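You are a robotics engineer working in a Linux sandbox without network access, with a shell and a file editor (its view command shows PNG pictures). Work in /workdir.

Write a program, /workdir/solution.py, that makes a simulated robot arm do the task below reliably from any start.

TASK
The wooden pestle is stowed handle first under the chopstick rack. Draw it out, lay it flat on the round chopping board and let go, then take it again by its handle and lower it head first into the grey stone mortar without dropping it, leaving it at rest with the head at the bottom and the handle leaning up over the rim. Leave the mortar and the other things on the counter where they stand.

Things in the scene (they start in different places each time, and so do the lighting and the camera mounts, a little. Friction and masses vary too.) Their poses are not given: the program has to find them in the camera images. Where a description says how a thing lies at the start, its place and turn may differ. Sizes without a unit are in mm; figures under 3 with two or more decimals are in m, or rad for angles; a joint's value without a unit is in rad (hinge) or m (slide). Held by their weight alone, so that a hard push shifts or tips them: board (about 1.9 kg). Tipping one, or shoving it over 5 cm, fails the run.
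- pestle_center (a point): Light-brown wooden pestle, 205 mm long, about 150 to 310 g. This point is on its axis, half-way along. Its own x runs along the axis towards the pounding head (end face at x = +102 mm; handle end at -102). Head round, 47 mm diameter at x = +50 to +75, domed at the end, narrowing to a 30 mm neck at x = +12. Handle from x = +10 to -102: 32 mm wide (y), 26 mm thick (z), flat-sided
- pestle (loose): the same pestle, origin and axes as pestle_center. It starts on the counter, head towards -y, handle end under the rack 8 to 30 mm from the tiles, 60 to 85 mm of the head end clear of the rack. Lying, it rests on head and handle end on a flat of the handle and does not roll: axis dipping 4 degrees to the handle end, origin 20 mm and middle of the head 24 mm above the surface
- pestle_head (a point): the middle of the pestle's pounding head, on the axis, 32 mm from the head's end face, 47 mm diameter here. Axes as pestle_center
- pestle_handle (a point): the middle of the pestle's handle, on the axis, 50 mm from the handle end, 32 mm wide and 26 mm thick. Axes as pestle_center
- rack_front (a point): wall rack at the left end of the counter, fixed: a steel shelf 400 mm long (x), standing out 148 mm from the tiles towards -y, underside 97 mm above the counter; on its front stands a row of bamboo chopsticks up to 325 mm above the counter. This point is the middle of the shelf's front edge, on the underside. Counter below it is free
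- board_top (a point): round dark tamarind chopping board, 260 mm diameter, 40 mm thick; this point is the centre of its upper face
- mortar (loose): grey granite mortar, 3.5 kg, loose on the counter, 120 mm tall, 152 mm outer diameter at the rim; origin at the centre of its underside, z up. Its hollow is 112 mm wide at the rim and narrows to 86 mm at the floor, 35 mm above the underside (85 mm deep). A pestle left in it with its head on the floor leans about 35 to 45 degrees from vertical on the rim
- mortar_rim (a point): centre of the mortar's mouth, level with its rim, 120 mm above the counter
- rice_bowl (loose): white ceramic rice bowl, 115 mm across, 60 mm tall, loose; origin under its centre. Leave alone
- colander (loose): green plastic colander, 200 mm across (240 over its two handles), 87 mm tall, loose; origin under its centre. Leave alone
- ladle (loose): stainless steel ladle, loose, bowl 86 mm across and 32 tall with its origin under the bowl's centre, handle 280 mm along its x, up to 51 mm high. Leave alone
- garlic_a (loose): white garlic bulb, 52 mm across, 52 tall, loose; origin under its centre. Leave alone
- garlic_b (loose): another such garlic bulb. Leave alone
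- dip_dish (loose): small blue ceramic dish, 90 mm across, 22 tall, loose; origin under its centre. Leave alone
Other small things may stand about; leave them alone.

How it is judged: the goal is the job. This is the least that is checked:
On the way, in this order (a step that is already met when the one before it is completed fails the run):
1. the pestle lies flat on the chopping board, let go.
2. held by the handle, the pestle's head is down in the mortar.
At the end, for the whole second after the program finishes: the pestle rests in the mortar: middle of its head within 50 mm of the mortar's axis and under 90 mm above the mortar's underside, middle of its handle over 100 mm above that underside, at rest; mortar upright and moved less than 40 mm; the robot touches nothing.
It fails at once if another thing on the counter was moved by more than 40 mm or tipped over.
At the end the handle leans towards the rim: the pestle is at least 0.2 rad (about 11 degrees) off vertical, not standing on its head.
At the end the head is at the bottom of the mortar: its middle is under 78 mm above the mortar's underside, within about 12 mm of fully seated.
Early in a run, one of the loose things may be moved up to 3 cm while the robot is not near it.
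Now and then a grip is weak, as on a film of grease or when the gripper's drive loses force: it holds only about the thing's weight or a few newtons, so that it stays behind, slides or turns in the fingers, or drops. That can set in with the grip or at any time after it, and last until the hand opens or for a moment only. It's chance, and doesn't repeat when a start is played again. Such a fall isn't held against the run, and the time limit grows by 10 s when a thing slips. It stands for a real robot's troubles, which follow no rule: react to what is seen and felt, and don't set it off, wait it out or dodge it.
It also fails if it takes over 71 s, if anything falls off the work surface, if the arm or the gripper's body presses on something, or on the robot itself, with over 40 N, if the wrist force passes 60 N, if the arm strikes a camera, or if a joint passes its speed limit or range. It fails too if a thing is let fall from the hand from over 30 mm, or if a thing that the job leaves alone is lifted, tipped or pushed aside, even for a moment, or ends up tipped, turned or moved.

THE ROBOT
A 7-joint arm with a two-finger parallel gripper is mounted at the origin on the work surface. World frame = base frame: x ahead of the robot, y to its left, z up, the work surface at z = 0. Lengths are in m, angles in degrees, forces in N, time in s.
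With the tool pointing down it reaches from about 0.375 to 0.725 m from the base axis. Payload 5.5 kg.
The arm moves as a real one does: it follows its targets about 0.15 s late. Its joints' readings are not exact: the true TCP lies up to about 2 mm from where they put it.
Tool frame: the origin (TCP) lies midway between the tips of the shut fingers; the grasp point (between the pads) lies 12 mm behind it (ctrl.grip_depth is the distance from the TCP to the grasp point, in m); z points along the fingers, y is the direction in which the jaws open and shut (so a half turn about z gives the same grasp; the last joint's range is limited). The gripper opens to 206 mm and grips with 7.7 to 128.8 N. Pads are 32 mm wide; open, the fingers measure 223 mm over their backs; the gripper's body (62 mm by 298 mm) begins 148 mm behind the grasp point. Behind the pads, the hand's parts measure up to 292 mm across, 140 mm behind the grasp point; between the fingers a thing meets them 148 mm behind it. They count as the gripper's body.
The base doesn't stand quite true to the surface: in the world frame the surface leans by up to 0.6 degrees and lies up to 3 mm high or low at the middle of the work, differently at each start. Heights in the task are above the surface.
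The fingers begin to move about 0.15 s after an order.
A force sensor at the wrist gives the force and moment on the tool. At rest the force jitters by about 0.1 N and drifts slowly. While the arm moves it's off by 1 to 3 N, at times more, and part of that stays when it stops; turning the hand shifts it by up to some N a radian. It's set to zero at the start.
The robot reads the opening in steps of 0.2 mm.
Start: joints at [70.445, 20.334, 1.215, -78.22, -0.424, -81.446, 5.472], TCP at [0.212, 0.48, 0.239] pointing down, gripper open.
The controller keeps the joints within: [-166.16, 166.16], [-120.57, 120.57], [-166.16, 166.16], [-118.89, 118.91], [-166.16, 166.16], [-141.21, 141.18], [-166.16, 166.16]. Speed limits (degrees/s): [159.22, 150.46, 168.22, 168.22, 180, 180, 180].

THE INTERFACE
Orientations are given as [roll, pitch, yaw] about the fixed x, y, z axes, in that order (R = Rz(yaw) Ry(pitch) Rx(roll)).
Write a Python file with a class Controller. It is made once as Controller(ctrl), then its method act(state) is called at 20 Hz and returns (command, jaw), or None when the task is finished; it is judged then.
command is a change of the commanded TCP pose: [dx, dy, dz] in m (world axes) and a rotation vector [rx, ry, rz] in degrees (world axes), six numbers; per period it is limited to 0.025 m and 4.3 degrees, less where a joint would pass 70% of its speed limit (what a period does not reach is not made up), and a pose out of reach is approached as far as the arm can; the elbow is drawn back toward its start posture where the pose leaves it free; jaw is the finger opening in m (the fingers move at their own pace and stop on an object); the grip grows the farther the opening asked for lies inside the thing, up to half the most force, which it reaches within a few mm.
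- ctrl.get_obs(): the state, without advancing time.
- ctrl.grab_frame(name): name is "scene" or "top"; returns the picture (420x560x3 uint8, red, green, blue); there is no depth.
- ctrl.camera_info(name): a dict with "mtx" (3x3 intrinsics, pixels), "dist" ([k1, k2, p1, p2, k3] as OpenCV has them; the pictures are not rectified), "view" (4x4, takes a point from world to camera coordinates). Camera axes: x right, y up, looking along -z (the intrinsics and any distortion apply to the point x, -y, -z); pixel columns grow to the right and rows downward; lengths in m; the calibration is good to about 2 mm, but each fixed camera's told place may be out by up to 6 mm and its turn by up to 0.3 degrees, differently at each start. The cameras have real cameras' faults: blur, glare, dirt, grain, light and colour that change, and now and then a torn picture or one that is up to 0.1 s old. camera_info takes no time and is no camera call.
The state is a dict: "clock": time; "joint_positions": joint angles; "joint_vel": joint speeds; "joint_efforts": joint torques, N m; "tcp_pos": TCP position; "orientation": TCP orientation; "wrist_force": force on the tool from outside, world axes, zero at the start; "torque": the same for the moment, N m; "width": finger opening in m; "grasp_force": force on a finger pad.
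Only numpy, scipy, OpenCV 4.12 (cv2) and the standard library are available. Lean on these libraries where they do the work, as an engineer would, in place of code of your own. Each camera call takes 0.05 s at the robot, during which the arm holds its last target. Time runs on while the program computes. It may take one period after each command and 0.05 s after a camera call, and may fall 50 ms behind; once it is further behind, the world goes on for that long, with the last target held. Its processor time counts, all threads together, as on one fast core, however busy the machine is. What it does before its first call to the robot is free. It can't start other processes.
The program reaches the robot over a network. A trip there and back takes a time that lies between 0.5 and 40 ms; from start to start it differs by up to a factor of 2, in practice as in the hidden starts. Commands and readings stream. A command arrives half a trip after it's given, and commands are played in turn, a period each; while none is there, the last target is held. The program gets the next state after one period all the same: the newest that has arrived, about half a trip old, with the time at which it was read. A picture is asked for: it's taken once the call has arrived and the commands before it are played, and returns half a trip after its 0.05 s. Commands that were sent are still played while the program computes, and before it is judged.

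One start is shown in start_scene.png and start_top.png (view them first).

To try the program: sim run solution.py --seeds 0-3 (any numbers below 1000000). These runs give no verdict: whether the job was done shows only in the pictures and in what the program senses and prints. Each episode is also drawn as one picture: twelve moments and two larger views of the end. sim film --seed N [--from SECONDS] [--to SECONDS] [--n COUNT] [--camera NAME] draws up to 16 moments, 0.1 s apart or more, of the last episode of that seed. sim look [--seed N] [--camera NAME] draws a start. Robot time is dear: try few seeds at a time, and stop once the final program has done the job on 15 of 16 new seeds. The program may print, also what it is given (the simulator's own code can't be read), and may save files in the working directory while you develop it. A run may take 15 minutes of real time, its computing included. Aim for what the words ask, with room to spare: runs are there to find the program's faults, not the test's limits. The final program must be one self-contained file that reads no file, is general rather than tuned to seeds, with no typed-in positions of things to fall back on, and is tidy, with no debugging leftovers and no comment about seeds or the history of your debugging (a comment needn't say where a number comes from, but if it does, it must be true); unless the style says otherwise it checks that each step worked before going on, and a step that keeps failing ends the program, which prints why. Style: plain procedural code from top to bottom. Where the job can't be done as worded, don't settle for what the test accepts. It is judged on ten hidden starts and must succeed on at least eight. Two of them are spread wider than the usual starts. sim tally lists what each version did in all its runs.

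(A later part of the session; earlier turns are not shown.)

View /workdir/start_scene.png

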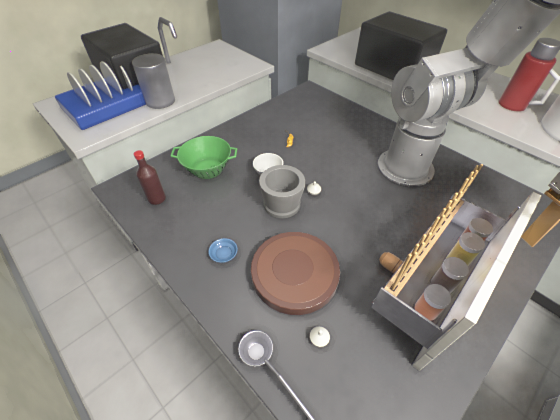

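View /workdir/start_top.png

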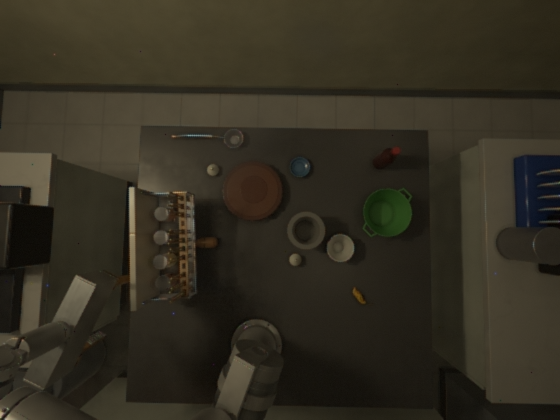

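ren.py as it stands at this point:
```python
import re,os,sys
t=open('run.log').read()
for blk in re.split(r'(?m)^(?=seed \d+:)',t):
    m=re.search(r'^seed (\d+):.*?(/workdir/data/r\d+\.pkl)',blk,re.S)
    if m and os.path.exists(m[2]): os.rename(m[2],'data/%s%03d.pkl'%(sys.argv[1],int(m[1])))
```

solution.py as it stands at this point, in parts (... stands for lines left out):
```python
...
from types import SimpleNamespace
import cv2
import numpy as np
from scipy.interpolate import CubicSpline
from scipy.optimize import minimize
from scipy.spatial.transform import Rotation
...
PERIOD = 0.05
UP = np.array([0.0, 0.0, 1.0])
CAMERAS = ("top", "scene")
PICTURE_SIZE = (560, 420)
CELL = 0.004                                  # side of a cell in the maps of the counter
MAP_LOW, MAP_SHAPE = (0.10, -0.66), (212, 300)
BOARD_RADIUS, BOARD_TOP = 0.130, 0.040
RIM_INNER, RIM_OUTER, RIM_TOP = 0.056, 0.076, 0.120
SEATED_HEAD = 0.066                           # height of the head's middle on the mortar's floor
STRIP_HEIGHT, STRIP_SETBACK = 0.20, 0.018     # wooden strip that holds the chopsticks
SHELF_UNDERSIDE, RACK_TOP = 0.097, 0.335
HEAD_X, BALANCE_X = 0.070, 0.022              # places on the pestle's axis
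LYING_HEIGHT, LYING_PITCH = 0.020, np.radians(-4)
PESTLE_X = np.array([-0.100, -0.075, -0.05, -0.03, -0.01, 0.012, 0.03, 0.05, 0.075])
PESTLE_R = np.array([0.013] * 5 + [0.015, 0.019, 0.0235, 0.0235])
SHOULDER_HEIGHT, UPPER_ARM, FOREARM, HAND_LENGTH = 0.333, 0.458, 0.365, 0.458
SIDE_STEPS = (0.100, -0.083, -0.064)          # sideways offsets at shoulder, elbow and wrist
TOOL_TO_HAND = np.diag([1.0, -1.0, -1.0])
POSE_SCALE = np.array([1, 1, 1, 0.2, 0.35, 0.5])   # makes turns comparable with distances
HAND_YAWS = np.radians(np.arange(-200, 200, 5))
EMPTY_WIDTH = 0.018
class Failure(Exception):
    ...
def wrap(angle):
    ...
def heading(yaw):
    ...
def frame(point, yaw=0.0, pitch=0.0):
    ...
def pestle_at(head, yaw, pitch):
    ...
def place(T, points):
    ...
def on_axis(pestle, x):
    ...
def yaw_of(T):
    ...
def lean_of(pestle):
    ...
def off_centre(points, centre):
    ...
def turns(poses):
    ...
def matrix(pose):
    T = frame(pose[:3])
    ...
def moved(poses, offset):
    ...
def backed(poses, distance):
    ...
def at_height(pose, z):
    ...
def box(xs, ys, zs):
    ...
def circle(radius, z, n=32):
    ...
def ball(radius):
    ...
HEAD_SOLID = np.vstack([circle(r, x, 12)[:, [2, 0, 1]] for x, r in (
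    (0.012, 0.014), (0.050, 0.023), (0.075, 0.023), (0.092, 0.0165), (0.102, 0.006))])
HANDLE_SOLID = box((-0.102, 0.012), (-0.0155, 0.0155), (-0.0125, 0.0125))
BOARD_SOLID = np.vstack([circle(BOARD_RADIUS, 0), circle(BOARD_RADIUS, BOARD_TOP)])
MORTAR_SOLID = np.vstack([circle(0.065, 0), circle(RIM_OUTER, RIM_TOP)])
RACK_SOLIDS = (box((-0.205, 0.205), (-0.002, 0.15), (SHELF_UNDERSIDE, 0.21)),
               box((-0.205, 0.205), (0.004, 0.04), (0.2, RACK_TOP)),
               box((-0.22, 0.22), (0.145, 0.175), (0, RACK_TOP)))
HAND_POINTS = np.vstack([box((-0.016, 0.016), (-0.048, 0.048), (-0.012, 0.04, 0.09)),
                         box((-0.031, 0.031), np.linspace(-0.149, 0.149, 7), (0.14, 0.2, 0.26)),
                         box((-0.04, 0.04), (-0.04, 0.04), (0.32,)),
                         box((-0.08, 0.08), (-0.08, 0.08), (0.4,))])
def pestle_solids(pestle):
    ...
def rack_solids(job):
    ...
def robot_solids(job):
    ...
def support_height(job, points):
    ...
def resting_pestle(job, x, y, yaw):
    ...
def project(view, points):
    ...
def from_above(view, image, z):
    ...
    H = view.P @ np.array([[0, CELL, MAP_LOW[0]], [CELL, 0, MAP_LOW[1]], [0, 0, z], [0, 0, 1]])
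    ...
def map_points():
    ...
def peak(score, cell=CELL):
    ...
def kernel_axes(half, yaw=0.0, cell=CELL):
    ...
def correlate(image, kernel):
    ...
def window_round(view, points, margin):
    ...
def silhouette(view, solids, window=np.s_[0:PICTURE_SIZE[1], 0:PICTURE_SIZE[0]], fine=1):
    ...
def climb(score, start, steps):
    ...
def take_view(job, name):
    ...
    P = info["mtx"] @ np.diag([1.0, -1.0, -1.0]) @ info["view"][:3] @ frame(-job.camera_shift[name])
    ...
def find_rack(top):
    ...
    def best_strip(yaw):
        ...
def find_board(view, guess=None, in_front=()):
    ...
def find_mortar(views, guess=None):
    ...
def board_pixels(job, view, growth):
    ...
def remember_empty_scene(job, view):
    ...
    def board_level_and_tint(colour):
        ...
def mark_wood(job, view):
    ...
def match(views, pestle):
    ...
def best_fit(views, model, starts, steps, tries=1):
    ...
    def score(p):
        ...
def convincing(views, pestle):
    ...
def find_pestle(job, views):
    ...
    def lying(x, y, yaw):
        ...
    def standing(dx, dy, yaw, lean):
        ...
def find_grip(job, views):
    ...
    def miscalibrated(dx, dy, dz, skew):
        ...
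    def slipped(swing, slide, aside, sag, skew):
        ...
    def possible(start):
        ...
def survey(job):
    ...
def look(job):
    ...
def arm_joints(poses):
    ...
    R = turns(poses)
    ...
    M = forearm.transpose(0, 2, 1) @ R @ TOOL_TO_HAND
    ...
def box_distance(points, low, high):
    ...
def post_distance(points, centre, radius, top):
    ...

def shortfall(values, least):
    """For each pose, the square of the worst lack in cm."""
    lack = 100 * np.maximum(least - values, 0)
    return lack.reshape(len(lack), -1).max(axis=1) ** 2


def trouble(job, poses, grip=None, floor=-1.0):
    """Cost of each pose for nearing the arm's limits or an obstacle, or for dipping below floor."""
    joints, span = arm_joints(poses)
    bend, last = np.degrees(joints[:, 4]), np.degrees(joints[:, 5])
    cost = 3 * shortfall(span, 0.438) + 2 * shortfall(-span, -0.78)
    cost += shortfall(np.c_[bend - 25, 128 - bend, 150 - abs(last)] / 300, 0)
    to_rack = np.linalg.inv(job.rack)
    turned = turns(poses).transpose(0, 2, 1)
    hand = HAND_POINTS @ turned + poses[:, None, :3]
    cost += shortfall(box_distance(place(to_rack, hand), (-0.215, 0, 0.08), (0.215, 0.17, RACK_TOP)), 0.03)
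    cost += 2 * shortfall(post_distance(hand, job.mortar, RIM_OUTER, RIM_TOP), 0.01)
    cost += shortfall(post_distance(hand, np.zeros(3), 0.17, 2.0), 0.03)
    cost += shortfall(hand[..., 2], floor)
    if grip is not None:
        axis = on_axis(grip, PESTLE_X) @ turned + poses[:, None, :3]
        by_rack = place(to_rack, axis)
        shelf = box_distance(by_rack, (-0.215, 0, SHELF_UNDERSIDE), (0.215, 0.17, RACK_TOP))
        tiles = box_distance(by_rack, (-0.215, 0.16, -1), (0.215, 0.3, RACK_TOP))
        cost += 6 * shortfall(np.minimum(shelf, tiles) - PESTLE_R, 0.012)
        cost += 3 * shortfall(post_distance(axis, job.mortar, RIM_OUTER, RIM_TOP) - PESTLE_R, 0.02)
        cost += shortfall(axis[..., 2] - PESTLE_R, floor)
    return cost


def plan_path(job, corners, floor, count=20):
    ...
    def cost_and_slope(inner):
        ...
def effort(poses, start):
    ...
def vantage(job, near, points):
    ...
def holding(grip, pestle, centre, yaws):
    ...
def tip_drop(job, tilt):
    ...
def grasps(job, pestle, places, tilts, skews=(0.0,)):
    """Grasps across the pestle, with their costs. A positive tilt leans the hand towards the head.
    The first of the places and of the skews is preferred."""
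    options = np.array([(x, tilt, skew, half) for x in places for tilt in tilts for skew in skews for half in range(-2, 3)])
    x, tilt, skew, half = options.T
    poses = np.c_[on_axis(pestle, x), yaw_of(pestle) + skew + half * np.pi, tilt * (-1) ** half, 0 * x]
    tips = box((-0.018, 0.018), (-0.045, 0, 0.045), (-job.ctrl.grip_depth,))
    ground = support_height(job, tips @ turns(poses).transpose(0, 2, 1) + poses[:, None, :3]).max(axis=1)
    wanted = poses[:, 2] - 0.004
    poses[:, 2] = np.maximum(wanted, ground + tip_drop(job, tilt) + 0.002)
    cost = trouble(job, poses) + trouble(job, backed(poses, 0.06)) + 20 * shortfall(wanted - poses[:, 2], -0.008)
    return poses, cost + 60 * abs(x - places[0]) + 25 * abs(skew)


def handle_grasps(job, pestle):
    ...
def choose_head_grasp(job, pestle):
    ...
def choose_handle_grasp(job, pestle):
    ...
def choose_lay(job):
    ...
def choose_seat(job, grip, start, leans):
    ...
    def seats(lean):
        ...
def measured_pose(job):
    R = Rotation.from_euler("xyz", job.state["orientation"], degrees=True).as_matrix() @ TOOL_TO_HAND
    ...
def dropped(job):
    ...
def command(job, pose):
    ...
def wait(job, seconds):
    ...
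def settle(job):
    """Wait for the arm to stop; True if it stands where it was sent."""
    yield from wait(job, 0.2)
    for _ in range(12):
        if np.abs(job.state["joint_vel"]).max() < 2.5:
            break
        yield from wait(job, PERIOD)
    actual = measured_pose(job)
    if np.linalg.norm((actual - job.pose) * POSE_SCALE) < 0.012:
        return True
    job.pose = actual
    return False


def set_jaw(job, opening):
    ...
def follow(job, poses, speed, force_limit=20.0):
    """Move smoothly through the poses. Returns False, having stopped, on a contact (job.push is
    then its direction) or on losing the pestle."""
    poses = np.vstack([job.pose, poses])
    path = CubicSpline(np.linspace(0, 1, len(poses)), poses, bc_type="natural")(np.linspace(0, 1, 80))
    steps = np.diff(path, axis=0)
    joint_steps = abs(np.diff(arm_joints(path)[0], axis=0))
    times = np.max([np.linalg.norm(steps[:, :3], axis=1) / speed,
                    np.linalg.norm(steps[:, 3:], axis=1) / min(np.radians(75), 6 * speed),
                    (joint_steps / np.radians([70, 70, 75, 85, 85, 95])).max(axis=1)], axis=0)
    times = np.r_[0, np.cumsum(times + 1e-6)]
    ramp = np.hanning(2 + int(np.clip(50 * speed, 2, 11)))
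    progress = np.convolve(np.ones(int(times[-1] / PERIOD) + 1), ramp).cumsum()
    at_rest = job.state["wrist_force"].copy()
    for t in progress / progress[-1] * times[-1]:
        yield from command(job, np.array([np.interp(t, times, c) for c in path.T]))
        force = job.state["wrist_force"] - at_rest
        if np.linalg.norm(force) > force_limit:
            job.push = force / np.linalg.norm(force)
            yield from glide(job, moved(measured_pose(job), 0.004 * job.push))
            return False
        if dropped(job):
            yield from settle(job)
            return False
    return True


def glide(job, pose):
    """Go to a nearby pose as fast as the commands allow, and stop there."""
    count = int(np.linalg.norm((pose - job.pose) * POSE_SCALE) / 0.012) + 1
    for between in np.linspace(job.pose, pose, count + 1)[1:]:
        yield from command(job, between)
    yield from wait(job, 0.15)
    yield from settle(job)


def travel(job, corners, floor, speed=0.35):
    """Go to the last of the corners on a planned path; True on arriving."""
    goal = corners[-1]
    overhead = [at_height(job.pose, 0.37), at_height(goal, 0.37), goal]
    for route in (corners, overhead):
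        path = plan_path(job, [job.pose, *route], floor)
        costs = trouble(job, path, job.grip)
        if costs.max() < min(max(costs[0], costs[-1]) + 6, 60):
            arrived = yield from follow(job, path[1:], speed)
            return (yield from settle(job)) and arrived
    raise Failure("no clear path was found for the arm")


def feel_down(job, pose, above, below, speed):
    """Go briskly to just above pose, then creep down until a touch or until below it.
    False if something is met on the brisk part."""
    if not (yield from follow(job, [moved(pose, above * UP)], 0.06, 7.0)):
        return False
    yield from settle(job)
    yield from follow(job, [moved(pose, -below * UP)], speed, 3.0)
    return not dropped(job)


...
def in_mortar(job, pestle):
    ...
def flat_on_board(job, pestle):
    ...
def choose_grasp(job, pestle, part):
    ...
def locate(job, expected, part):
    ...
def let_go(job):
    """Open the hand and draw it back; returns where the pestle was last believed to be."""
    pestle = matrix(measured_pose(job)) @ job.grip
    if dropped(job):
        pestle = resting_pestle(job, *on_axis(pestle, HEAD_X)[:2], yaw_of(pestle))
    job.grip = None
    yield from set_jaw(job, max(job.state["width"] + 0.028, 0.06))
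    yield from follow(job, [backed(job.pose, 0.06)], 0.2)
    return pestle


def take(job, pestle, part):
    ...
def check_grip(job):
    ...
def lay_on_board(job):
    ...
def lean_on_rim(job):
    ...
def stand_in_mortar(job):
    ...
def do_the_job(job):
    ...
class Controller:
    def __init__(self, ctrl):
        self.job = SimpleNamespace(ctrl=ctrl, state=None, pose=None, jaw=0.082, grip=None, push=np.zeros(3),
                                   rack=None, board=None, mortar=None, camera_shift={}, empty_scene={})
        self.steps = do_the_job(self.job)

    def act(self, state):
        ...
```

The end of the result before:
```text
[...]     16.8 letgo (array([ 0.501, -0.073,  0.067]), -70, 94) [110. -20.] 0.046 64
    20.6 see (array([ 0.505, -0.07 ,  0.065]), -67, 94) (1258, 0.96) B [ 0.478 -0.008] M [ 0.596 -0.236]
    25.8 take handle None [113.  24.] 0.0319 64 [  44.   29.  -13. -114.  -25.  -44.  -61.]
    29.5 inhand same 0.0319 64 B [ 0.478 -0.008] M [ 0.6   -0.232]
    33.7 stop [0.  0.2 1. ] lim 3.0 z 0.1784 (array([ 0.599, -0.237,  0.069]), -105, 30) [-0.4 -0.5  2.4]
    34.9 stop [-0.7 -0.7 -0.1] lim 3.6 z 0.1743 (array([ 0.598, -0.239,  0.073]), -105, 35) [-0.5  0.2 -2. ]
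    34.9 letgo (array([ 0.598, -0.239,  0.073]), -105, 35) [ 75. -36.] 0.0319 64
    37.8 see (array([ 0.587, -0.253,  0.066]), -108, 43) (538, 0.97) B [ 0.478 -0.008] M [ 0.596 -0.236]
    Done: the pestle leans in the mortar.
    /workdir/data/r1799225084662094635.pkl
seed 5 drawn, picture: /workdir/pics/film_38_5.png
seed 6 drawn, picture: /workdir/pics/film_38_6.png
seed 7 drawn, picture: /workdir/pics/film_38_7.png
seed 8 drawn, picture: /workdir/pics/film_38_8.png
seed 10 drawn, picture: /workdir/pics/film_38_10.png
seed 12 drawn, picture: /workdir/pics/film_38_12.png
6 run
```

```bash
cd /workdir; sim film --seed 7 --from 10.8 --to 12.6 --n 4 --camera scene;sim film --seed 7 --from 11.6 --to 12.6 --n 9 --camera scene
```

View /workdir/pics/film_38_7.png

```text
picture: /workdir/pics/part_5_7.png
picture: /workdir/pics/part_6_7.png
```

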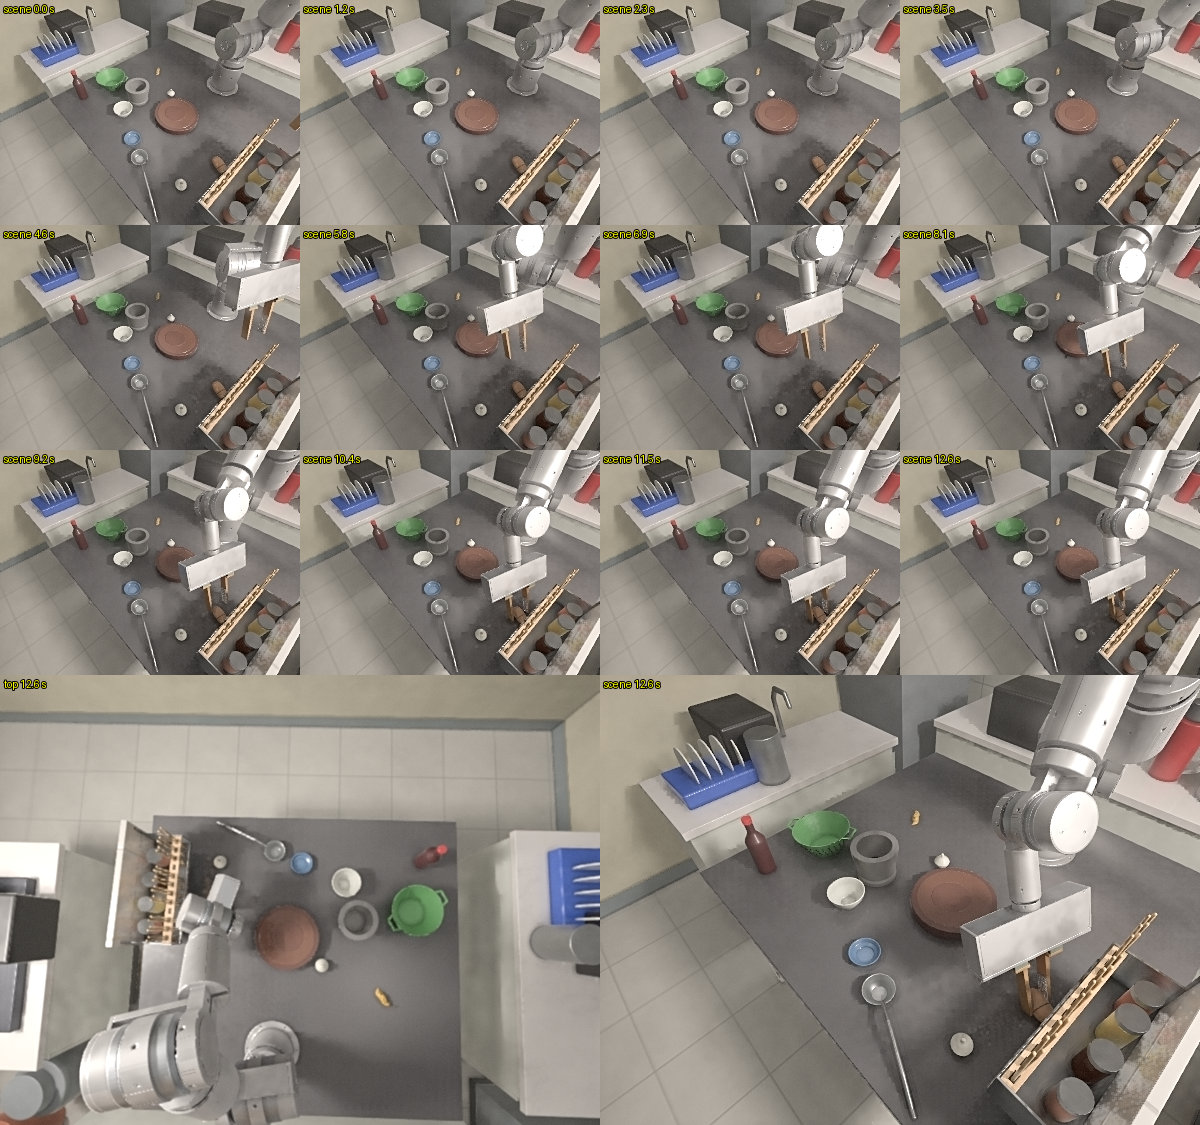

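```bash
cd /workdir; python3 - <<'E'
import cv2,numpy as np
im=cv2.imread('pics/part_6_7.png');print(im.shape)
H,W=im.shape[:2]
cv2.imwrite('m1.png',cv2.resize(im,None,fx=1.6,fy=1.6,interpolation=cv2.INTER_CUBIC))
E
python3 - <<'E'
import pickle,numpy as np
import solution as S
from types import SimpleNamespace as N
np.set_printoptions(suppress=True,linewidth=200,precision=1)
L=pickle.load(open('data/b008.pkl','rb'))['log']
for st,p,j in L:
    if 9.3<st['clock']<13.2:
        m=S.measured_pose(N(state=st,ctrl=N(grip_depth=.0115)));print(round(st['clock'],2),p[:3]*1e3,(m-p)[:3]*1e3,st['wrist_force'],round(st['width']*1e3,1),round(st['grasp_force']))
E
```

View /workdir/m1.png

```text
(900, 1200, 3)
9.32 [514.  281.   42.4] [ 0.5 -5.4 11.2] [ 1.8 -0.7 -1.3] 82.0 0
9.38 [514.  282.1  39.7] [ 0.6 -5.7 11. ] [ 2.1 -0.5 -0.4] 82.0 0
9.43 [514.1 283.2  37.1] [ 0.8 -6.  10.9] [ 1.5 -0.9 -2.5] 82.0 0
9.47 [514.1 284.3  34.4] [ 0.9 -6.3 10.9] [ 1.1 -0.4 -2.3] 82.0 0
9.53 [514.2 285.3  31.8] [ 1.  -6.3 11. ] [ 0.5  0.  -1.4] 82.0 0
9.57 [514.3 286.4  29.1] [ 1.1 -6.2 11.1] [ 1.5 -0.3 -0.7] 82.0 0
9.62 [514.3 287.2  27.1] [ 1.1 -6.  10.5] [ 1.7 -1.  -1.1] 82.0 0
9.68 [514.3 287.5  26.5] [ 1.2 -5.2  8.5] [ 1.1 -1.9 -1.2] 82.0 0
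9.72 [514.3 287.5  26.5] [ 1.2 -4.1  5.8] [ 1.2 -1.1 -0.8] 82.0 0
9.78 [514.3 287.5  26.5] [ 0.9 -2.8  3.4] [ 1.9 -0.7 -1.4] 82.0 0
9.82 [514.3 287.5  26.5] [ 0.5 -1.7  1.4] [ 2.4 -0.6 -1.8] 82.0 0
9.88 [514.3 287.5  26.5] [-0.1 -0.9  0.2] [ 1.5 -0.7 -1.9] 82.0 0
9.93 [514.3 287.5  26.5] [-0.3 -0.2 -0.2] [ 1.5 -0.6 -1.9] 82.0 0
9.97 [514.3 287.5  26.5] [-0.3  0.3 -0.2] [ 1.5 -1.  -1.6] 82.0 0
10.03 [514.3 287.5  26.3] [-0.3  0.7 -0. ] [ 1.7 -0.9 -1.5] 82.0 0
10.07 [514.3 287.5  25.9] [-0.4  1.2  0.3] [ 1.2 -0.9 -1.5] 82.0 0
10.12 [514.3 287.5  25.5] [-0.6  1.7  0.6] [ 1.4 -0.7 -1.2] 82.0 0
10.18 [514.3 287.5  25.2] [-0.8  2.2  0.9] [ 1.2 -0.9 -1.4] 82.0 0
10.22 [514.3 287.5  24.8] [-1.1  2.8  1.1] [ 1.6 -1.  -1.4] 82.0 0
10.28 [514.3 287.5  24.4] [-1.3  3.1  1.3] [ 1.7 -0.4 -1.1] 82.0 0
10.32 [514.3 287.5  24. ] [-1.4  3.2  1.4] [ 1.9 -0.9 -1.7] 82.0 0
10.38 [514.3 287.5  23.7] [-1.5  3.2  1.5] [ 1.6 -0.7 -1.5] 82.0 0
10.43 [514.3 287.5  23.3] [-1.3  3.   1.7] [ 1.4 -0.5 -1.6] 82.0 0
10.47 [514.3 287.5  22.9] [-1.1  2.7  1.9] [ 1.5 -0.6 -1.7] 82.0 0
10.53 [514.3 287.5  22.5] [-0.7  2.2  2. ] [ 1.3 -0.7 -1.6] 82.0 0
10.57 [514.3 287.5  22.2] [-0.3  1.7  2.2] [ 1.4 -1.1 -1.4] 82.0 0
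10.62 [514.3 287.5  21.8] [0.  1.3 2.5] [ 1.7 -0.7 -1.3] 82.0 0
10.68 [514.3 287.5  21.4] [0.3 1.  2.7] [ 1.5 -0.7 -1.2] 82.0 0
10.72 [514.3 287.5  21. ] [0.5 0.8 2.8] [ 1.6 -1.  -1.6] 82.0 0
10.78 [514.3 287.5  20.7] [0.7 0.7 3.1] [ 1.8 -0.8 -1.7] 82.0 0
10.82 [514.3 287.5  20.5] [0.9 0.6 3.1] [ 1.5 -0.7 -1.4] 82.0 0
10.88 [514.3 287.5  20.5] [0.9 0.6 2.8] [ 1.8 -0.7 -1.5] 82.0 0
10.93 [514.3 287.5  20.5] [0.9 0.6 2.2] [ 1.1 -0.8 -1.7] 82.0 0
10.97 [514.3 287.5  20.5] [0.7 0.5 1.6] [ 1.1 -0.6 -1.5] 82.0 0
11.03 [514.3 287.5  20.5] [0.4 0.4 1.1] [ 1.5 -0.6 -1.7] 82.0 0
11.07 [514.3 287.5  20.5] [0.2 0.4 0.7] [ 1.4 -1.  -1.8] 82.0 0
11.12 [514.3 287.5  20.5] [0.2 0.3 0.5] [ 1.7 -0.7 -1.9] 77.9 0
11.18 [514.3 287.5  20.5] [0.2 0.3 0.5] [ 1.6 -0.7 -1.7] 68.0 0
11.22 [514.3 287.5  20.5] [0.1 0.3 0.4] [ 0.6 -0.8 -1.7] 56.4 0
11.28 [514.3 287.5  20.5] [0.1 0.3 0.3] [ 0.4 -0.1 -0. ] 46.0 65
11.32 [514.3 287.5  20.5] [0.1 0.3 0.3] [ 1.4 -0.9 -0.1] 45.8 64
11.38 [514.3 287.5  20.5] [0.1 0.3 0.2] [ 1.2 -1.4  1.2] 45.8 64
11.43 [514.3 287.5  20.8] [ 0.1  0.3 -0.1] [ 1.  -1.4  2.1] 45.8 64
11.47 [514.3 287.5  21.9] [ 0.1  0.3 -1.4] [ 1.  -1.7  2.9] 45.8 64
11.53 [514.3 287.5  24.5] [ 0.1  0.2 -4. ] [ 1.3 -1.8  3.8] 45.8 64
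11.57 [514.3 287.5  28.5] [ 0.1  0.2 -8. ] [ 1.1 -1.6  4. ] 45.8 64
11.62 [514.3 287.5  33.3] [  0.1   0.2 -12.9] [ 0.9 -0.5  3.9] 45.8 64
11.68 [514.3 287.5  38.5] [  0.1   0.  -18. ] [0.9 0.6 1.7] 45.8 64
11.72 [514.3 287.5  43.6] [ -0.2  -0.5 -22.4] [ 3.1 -0.6 -4.2] 45.8 64
11.78 [514.3 287.5  48.5] [ -2.4  -1.2 -25.1] [ 1.5 -1.4 -4.4] 45.8 64
11.82 [514.3 287.5  52.5] [ -4.3  -1.3 -25. ] [ 0.  -1.7 -4.5] 45.8 64
11.88 [514.3 287.5  55. ] [ -4.3  -0.9 -21.7] [ 0.3 -1.  -2.9] 45.8 64
11.93 [514.3 287.5  56.2] [ -2.6  -0.1 -16.2] [ 1.7 -0.8 -3.4] 45.8 64
11.97 [514.3 287.5  56.5] [-0.4  0.5 -9.8] [ 3.1  0.5 -1.9] 45.8 64
12.03 [514.3 287.5  56.5] [ 1.7  0.6 -4.3] [ 2.5 -1.1 -1.6] 45.8 64
12.07 [514.3 287.5  56.5] [ 3.   0.5 -0.5] [ 2.7 -0.9 -2.5] 45.8 64
12.12 [514.3 287.4  56.6] [3.4 0.4 1.3] [ 1.8 -0.4 -1.7] 45.8 64
12.18 [514.2 286.9  57. ] [2.8 0.7 1.2] [ 1.1 -0.8 -2.6] 45.8 64
12.22 [514.1 285.6  58.1] [2.5 2.1 0.1] [ 1.7 -0.6 -3.3] 45.8 64
12.28 [513.8 283.1  60.1] [ 2.5  4.5 -2. ] [ 1.7 -0.7 -2.9] 45.8 64
12.32 [513.3 279.2  63.1] [ 2.6  8.3 -5.1] [ 1.8 -0.3 -3.1] 45.8 64
12.38 [512.7 273.7  67. ] [ 2.6 13.6 -9. ] [ 2.  -1.1 -3.6] 45.8 64
12.43 [511.9 266.6  70.9] [  2.4  20.6 -12.3] [ 1.7 -0.1 -4.5] 45.8 64
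12.47 [510.8 257.7  73.4] [  2.3  28.5 -13.2] [ 2.6  0.7 -3.5] 45.8 64
12.53 [509.7 248.   74.3] [  2.4  35.5 -11.3] [ 1.3  1.8 -4.1] 45.8 64
12.57 [508.5 238.2  74.8] [ 2.9 40.3 -8.2] [ 1.   1.4 -4.2] 45.8 64
12.62 [507.3 228.3  75.4] [ 3.8 42.4 -5. ] [ 1.   1.6 -2.4] 45.8 64
12.68 [506.  218.5  75.9] [ 5.1 42.3 -2.4] [ 0.8  0.7 -2. ] 45.8 64
12.72 [504.8 208.6  76.4] [ 6.1 40.9 -1. ] [ 2.  -1.3 -2.3] 45.8 64
12.78 [503.6 198.8  77. ] [ 6.5 39.4 -0.6] [ 1.6 -0.7 -2. ] 45.8 64
12.82 [502.5 188.9  77.7] [ 6.2 38.7 -0.8] [ 2.1 -0.8 -2.3] 45.8 64
12.88 [501.6 179.   78.1] [ 5.6 38.3 -0.9] [ 2.5 -2.  -3.3] 45.8 64
12.93 [501.  169.1  78.3] [ 4.6 38.2 -0.8] [ 3.  -0.6 -4.9] 45.8 64
12.97 [500.7 159.2  78.4] [ 3.6 38.3 -0.5] [ 2.  -1.1 -4. ] 45.8 64
13.03 [500.8 149.3  78.6] [ 2.5 38.4 -0.1] [ 2.5 -2.5 -4.5] 45.8 64
13.07 [501.2 139.3  78.9] [ 1.2 38.4  0. ] [ 2.5 -1.3 -2.8] 45.8 64
13.12 [501.9 129.4  79.4] [-0.1 38.4 -0.2] [ 2.8 -0.4 -4.2] 45.8 64
13.18 [502.8 119.6  80.1] [-1.4 38.3 -0.6] [ 1.5 -1.1 -3.7] 45.8 64
```

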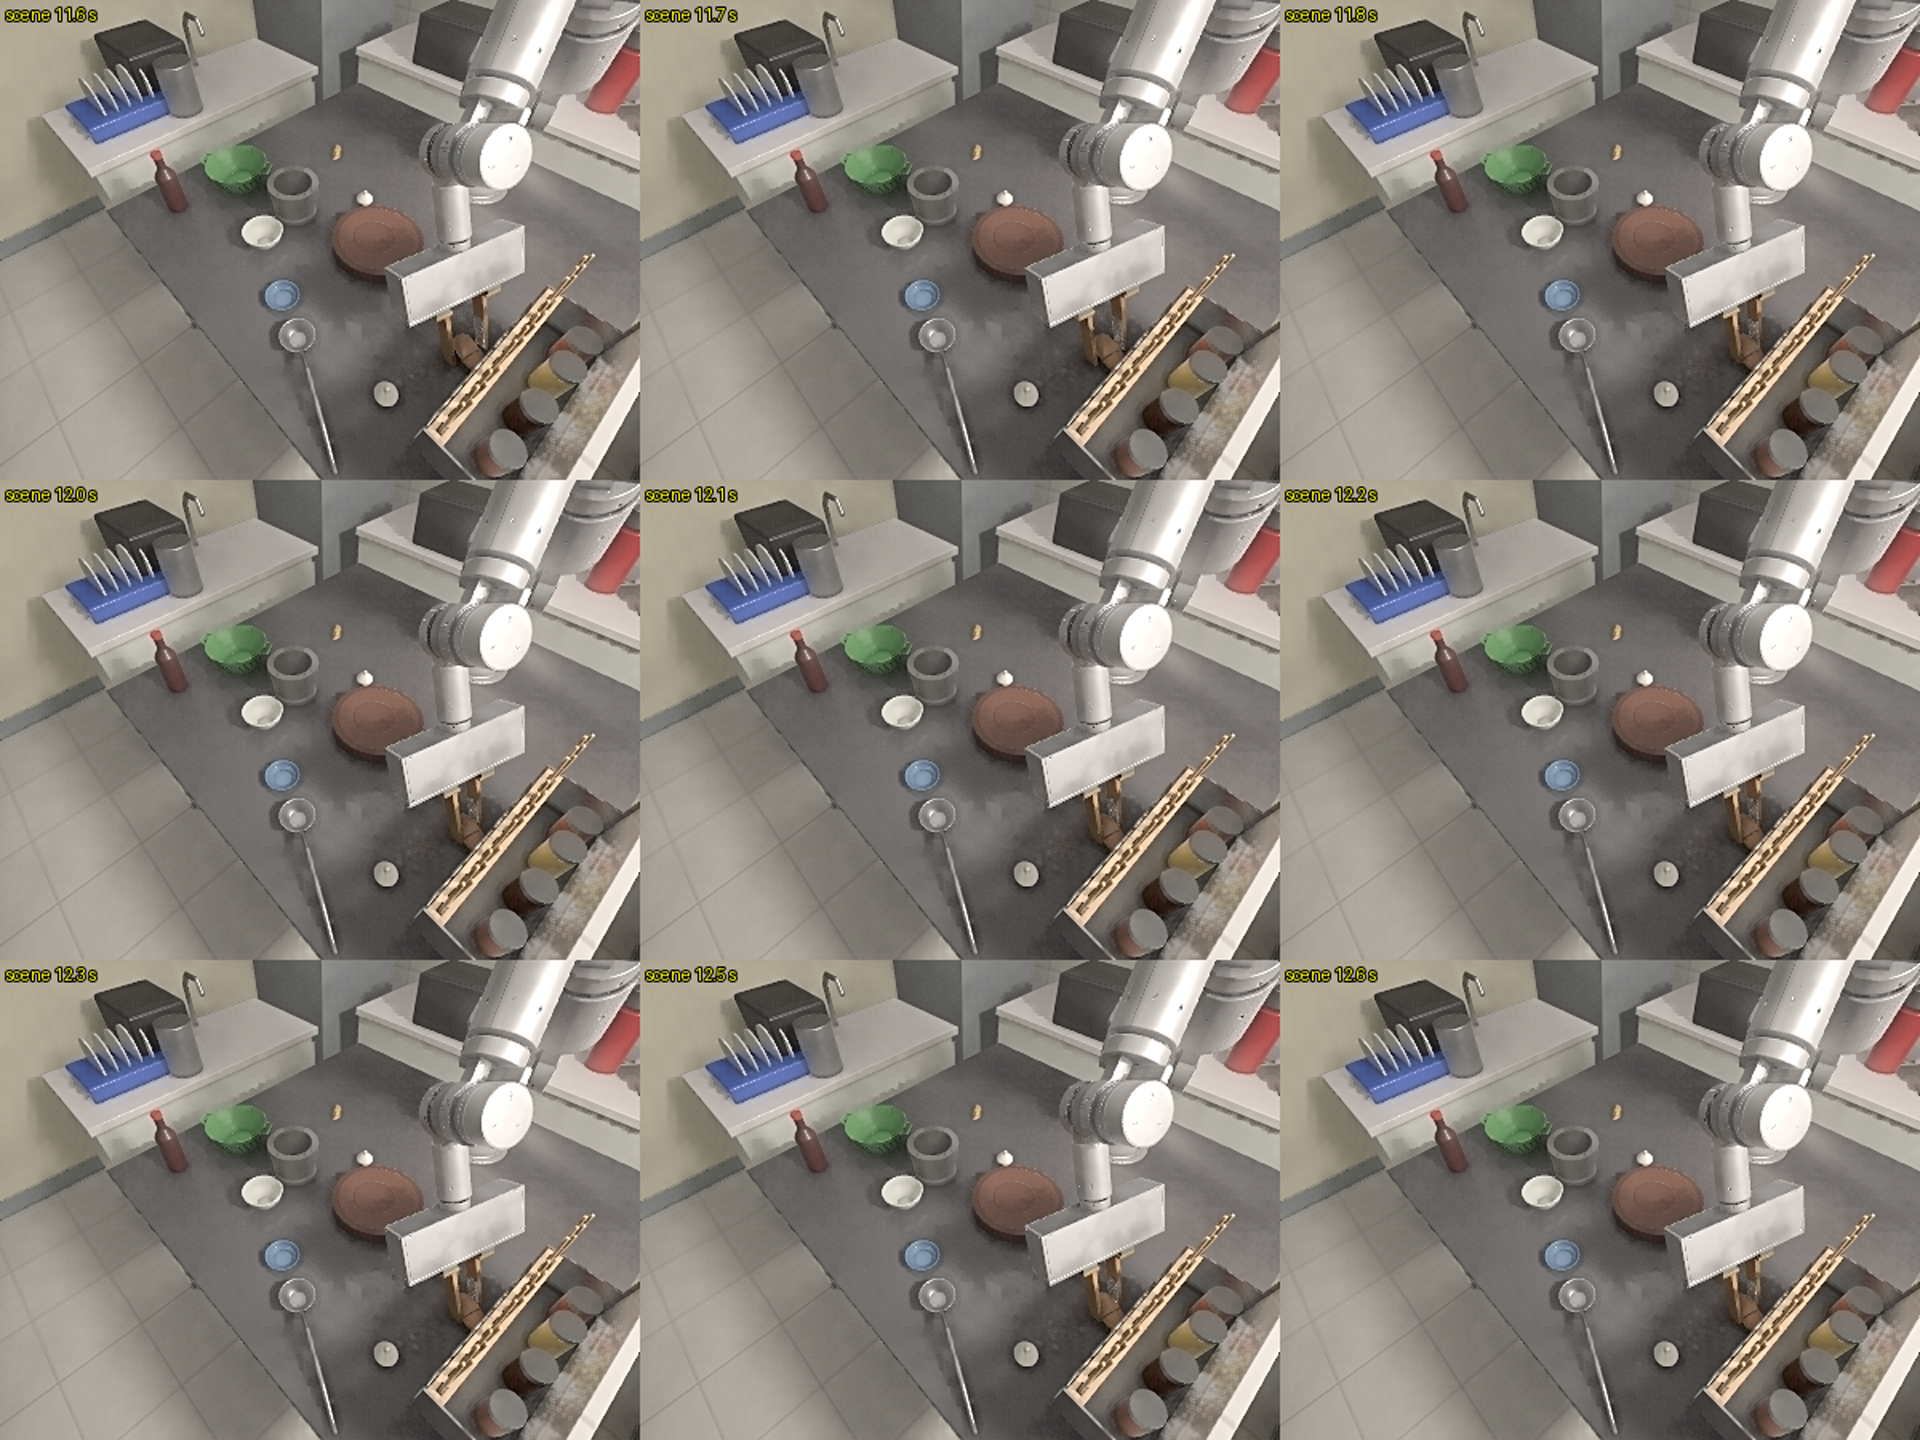

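```bash
cd /workdir; python3 - <<'E'
s=open('solution.py').read()
def sub(a,b,new):
    global s
    i=s.index(a);j=s.index(b,i);s=s[:i]+new+s[j:]
sub("    at_rest = job.state","        if dropped(job):\n            yield from settle",'''    if speed < 0.1:
        # The arm trails its target, so a careful move is watched until it has caught up.
        progress = np.pad(progress, (0, 6), mode="edge")
    first_load = job.state["wrist_force"] - job.free_force
    for t in progress / progress[-1] * times[-1]:
        yield from command(job, np.array([np.interp(t, times, c) for c in path.T]))
        load = job.state["wrist_force"] - job.free_force
        if np.linalg.norm(load - first_load) > force_limit and np.linalg.norm(load) > np.linalg.norm(first_load) + 1:
            job.push = load / np.linalg.norm(load)
            yield from glide(job, moved(measured_pose(job), recoil * job.push))
            return False
''')
s=s.replace("/ 0.012) + 1","/ 0.018) + 1").replace("POSE_SCALE) < 0.012:","POSE_SCALE) < 0.007:")
s=s.replace('''            return (yield from settle(job)) and arrived
''','''            if arrived and not (yield from settle(job)):
                arrived = (yield from follow(job, [goal], 0.1)) and (yield from settle(job))
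            if arrived:
                job.free_force = job.state["wrist_force"].copy()
            return arrived
''')
s=s.replace('''        yield from settle(job)
        yield from follow(job, [moved(pose, -below''','''        yield from follow(job, [moved(pose, -below''')
s=s.replace("grip=None, push=np.zeros(3),\n","grip=None,\n                                   free_force=np.zeros(3), push=np.zeros(3),\n")
s=s.replace("wanted = poses[:, 2] - 0.004","wanted = poses[:, 2] - 0.003").replace("tip_drop(job, tilt) + 0.002)","tip_drop(job, tilt) + 0.004)").replace("poses[:, 2], -0.008)","poses[:, 2], -0.009)")
open('solution.py','w').write(s)
E
cat > mk.py <<'E'
import sys
# name: (which grip, trigger expression, ticks, jaw offset)
M=dict(stay=(1,"age>0.3",10,.014), hturn=(1,"age>1.5",3,.0012), hdrop=(1,"age>1.55",8,.015),
 weak=(2,"age>0.1",10000,-.00005), turn=(2,"age>1.2",4,.0012), drop=(2,"age>2.4",8,.015), mdrop=(2,"age>5.2",8,.015))
for n in sys.argv[1:]:
    k,trig,ticks,off=M[n]
    open('dev_%s.py'%n,'w').write(open('solution.py').read()+open('hooks.py').read()+f'''
_m=SimpleNamespace(k=0,held=False,left={ticks},t0=0,w=None)
def _meddle(job,r):
    if job.grip is not None and not _m.held: _m.k+=1;_m.t0=job.state['clock']
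    _m.held=job.grip is not None;age=job.state['clock']-_m.t0
    if _m.held and _m.k=={k} and {trig} and _m.left>0:
        if _m.w is None:_m.w=job.state['width'];_n(job,'MEDDLE')
        _m.left-=1;return r[0],_m.w+{off}
    return r
''')
E
cat solution.py hooks.py > dev.py; python3 mk.py stay hdrop weak drop; sim run dev.py --seeds 7 | tee run.log; sim run dev_stay.py --seeds 13 | tee -a run.log;  sim run dev_hdrop.py --seeds 14 | tee -a run.log; sim run dev_weak.py --seeds 15 | tee -a run.log; python3 ren.py c
```

```text
seed 7: ran (41.44 s, 2.64 s of it while the program computed)
  peaks (forces smoothed over 0.04 s; joint_speed as a share of its limit): {'wrist_N': 14.87, 'joint_speed': 0.57}
  printed:
    0.1 see (array([0.538, 0.301, 0.025]), -107, 94) (593, 0.99) B [ 0.453 -0.042] M [ 0.512 -0.316]
    5.0 see (array([0.537, 0.3  , 0.025]), -107, 94) (655, 0.99) B [ 0.438 -0.047] M [ 0.512 -0.32 ]
    10.5 take head None [ 73. -30.] 0.0458 64 [  11.   33.    4. -103.   43.  -35.  -93.]
    14.4 inhand same 0.0458 64 B [ 0.438 -0.047] M [ 0.516 -0.312]
    18.1 stop [-0.1 -0.2  1. ] lim 3.0 z 0.0626 (array([ 0.413, -0.113,  0.062]), -110, 94) [-0.7 -0.6 -1.3]
    18.1 letgo (array([ 0.413, -0.113,  0.062]), -110, 94) [ 70. -30.] 0.0458 64
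    22.2 see (array([ 0.413, -0.111,  0.065]), -111, 94) (1186, 0.88) B [ 0.438 -0.047] M [ 0.516 -0.32 ]
    27.6 take handle None [69. 24.] 0.0319 64 [ 26.  36.  -4. -95. -16. -66. -38.]
    31.3 inhand same 0.0317 64 B [ 0.438 -0.047] M [ 0.516 -0.316]
    35.9 stop [0.  0.1 1. ] lim 3.0 z 0.1734 (array([ 0.516, -0.32 ,  0.064]), -105, 30) [-1.4 -1.8  6. ]
    36.5 stop [ 0.1 -0.   1. ] lim 3.6 z 0.173 (array([ 0.516, -0.319,  0.063]), -105, 30) [-2.3 -1.2  9.9]
    36.5 letgo (array([ 0.516, -0.319,  0.063]), -105, 30) [ 75. -40.] 0.0317 64
    39.4 see (array([ 0.508, -0.332,  0.066]), -102, 42) (529, 0.96) B [ 0.438 -0.047] M [ 0.516 -0.316]
    Done: the pestle leans in the mortar.
    /workdir/data/r1799225312675837574.pkl
seed 7 drawn, picture: /workdir/pics/film_39_7.png
1 run
seed 13: ran (50.98 s, 3.11 s of it while the program computed)
  peaks (forces smoothed over 0.04 s; joint_speed as a share of its limit): {'wrist_N': 10.29, 'joint_speed': 0.5}
  printed:
    0.1 see (array([0.549, 0.249, 0.025]), -79, 94) (609, 0.99) B [ 0.464 -0.014] M [ 0.508 -0.332]
    5.4 see (array([0.548, 0.248, 0.025]), -81, 94) (612, 0.88) B [ 0.457 -0.042] M [ 0.508 -0.332]
    10.6 take head None [ 99. -20.] 0.046 64 [  9.  38.   8. -87.  19. -54. -95.]
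    10.9 MEDDLE
    12.1 stop DROPPED lim 20.0 z 0.0761 (array([0.557, 0.208, 0.081]), -81, 94) [ 0.7 -4.  -0.9]
    12.1 letgo (array([0.557, 0.208, 0.081]), -81, 94) [ 99. -20.] 0.0005 0
    Trying again: the pestle slipped from the hand on the way to the board.
    15.0 see (array([0.545, 0.247, 0.025]), -78, 94) (616, 0.89) B [ 0.457 -0.042] M [ 0.508 -0.332]
    20.2 take head None [102. -20.] 0.0456 64 [  8.  39.   9. -87.  18. -55. -97.]
    23.7 inhand same 0.0456 64 B [ 0.457 -0.042] M [ 0.508 -0.332]
    26.9 stop [ 0.1 -0.1  1. ] lim 3.0 z 0.0652 (array([ 0.48 , -0.107,  0.065]), -70, 94) [ 0.8 -2.8 -2.8]
    26.9 letgo (array([ 0.48 , -0.107,  0.065]), -70, 94) [110. -20.] 0.0456 64
    30.9 see (array([ 0.484, -0.106,  0.065]), -69, 94) (1182, 0.95) B [ 0.457 -0.042] M [ 0.508 -0.332]
    36.0 take handle None [111.  24.] 0.0319 64 [  45.   28.  -17. -117.  -24.  -42.  -63.]
    39.7 inhand same 0.0319 64 B [ 0.457 -0.042] M [ 0.508 -0.332]
    44.2 stop [0.  0.1 1. ] lim 3.0 z 0.176 (array([ 0.508, -0.337,  0.066]), -105, 30) [-1.6 -3.   1.7]
    46.2 stop [-0.2 -0.5  0.8] lim 3.6 z 0.1662 (array([ 0.507, -0.34 ,  0.071]), -105, 40) [-0.1 -2.2 -3.5]
    46.2 letgo (array([ 0.507, -0.34 ,  0.071]), -105, 40) [ 75. -30.] 0.0319 64
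    49.0 see (array([ 0.503, -0.346,  0.066]), -108, 43) (495, 0.94) B [ 0.457 -0.042] M [ 0.508 -0.328]
    Done: the pestle leans in the mortar.
    /workdir/data/r1799225377621947820.pkl
seed 13 drawn, picture: /workdir/pics/film_40_13.png
1 run
seed 14: ran (51.32 s, 3.2 s of it while the program computed)
  peaks (forces smoothed over 0.04 s; joint_speed as a share of its limit): {'wrist_N': 11.38, 'joint_speed': 0.54}
  printed:
    0.1 see (array([0.555, 0.221, 0.025]), -75, 94) (542, 0.99) B [ 0.644 -0.099] M [ 0.58  -0.316]
    5.6 see (array([0.555, 0.222, 0.025]), -73, 94) (543, 0.97) B [ 0.665 -0.104] M [ 0.58  -0.316]
    11.3 take head None [107. -20.] 0.0458 64 [   7.   41.    8.  -83.   17.  -59. -103.]
    12.9 MEDDLE
    13.9 stop DROPPED lim 20.0 z 0.0888 (array([ 0.621, -0.033,  0.094]), -79, 94) [ 0.1 -1.2 -1. ]
    13.9 letgo (array([ 0.621, -0.033,  0.094]), -79, 94) [101. -20.] 0.0005 0
    Trying again: the pestle slipped from the hand on the way to the board.
    17.1 see (array([0.579, 0.089, 0.025]), -73, 94) (1405, 0.97) B [ 0.665 -0.104] M [ 0.58  -0.316]
    22.7 take head None [107. -20.] 0.0456 64 [  -7.   42.   11.  -80.   13.  -65. -112.]
    25.8 inhand same 0.0456 64 B [ 0.665 -0.104] M [ 0.58  -0.316]
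    29.1 stop [-0.1 -0.1  1. ] lim 3.0 z 0.067 (array([ 0.671, -0.173,  0.066]), -85, 94) [ 0.   0.3 -2. ]
    29.1 letgo (array([ 0.671, -0.173,  0.066]), -85, 94) [ 95. -20.] 0.0456 64
    32.5 see (array([ 0.672, -0.173,  0.065]), -84, 94) (1282, 0.95) B [ 0.665 -0.104] M [ 0.58  -0.316]
    37.8 take handle None [96. 24.] 0.0317 64 [ 18.  47.  -4. -75. -23. -64. -70.]
    41.2 inhand same 0.0317 64 B [ 0.665 -0.104] M [ 0.58  -0.316]
    45.7 stop [0.  0.1 1. ] lim 3.0 z 0.1799 (array([ 0.579, -0.32 ,  0.07 ]), -115, 30) [-0.2 -0.4  4.6]
    46.3 stop [0.2 0.1 1. ] lim 3.6 z 0.1794 (array([ 0.578, -0.319,  0.071]), -115, 30) [ 0.5  0.5 -2.2]
    46.3 letgo (array([ 0.578, -0.319,  0.071]), -115, 30) [ 65. -40.] 0.0317 64
    49.1 see (array([ 0.573, -0.333,  0.066]), -116, 42) (482, 0.92) B [ 0.665 -0.104] M [ 0.58  -0.316]
    Done: the pestle leans in the mortar.
    /workdir/data/r1799225460582298920.pkl
seed 14 drawn, picture: /workdir/pics/film_41_14.png
1 run
seed 15: ran (48.6 s, 2.6 s of it while the program computed)
  peaks (forces smoothed over 0.04 s; joint_speed as a share of its limit): {'wrist_N': 6.44, 'joint_speed': 0.62}
  printed:
    0.1 see (array([0.492, 0.241, 0.025]), -92, 94) (190, 1.0) B [ 0.457 -0.077] M [ 0.616 -0.356]
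    5.1 see (array([0.492, 0.242, 0.025]), -92, 94) (190, 1.0) B [ 0.473 -0.06 ] M [ 0.616 -0.356]
    10.5 take head None [ 88. -22.] 0.0458 64 [  11.   32.    3. -101.   30.  -45.  -96.]
    14.0 inhand same 0.0456 64 B [ 0.473 -0.06 ] M [ 0.616 -0.356]
    16.9 stop [-0.3 -0.1  1. ] lim 3.0 z 0.0682 (array([ 0.473, -0.13 ,  0.071]), -90, 94) [-0.8 -0.2 -1.3]
    16.9 letgo (array([ 0.473, -0.13 ,  0.071]), -90, 94) [ 90. -23.] 0.0456 64
    20.8 see (array([ 0.475, -0.129,  0.065]), -90, 94) (1222, 0.96) B [ 0.473 -0.06 ] M [ 0.616 -0.356]
    25.8 take handle None [90. 24.] 0.0319 64 [  31.   33.   -8. -103.  -21.  -56.  -52.]
    25.9 MEDDLE
    29.6 inhand ('CHANGED', (array([ 0.612, -0.36 ,  0.176]), -130, 30), (array([ 0.663, -0.295,  0.159]), 41, 4)) 0.032 7 B [ 0.473 -0.06 ] M [ 0.616 -0.356]
    38.6 stop [0.  0.1 1. ] lim 3.0 z 0.1913 (array([ 0.617, -0.355,  0.063]), -83, 0) [-1.3 -3.1 -0.7]
    43.3 letgo (array([ 0.617, -0.355,  0.064]), 71, 45) [-110.    9.] 0.032 7
    46.7 see (array([ 0.619, -0.342,  0.066]), 71, 41) (910, 0.96) B [ 0.473 -0.06 ] M [ 0.616 -0.356]
    Done: the pestle leans in the mortar.
    /workdir/data/r1799225527740387184.pkl
seed 15 drawn, picture: /workdir/pics/film_42_15.png
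1 run
```

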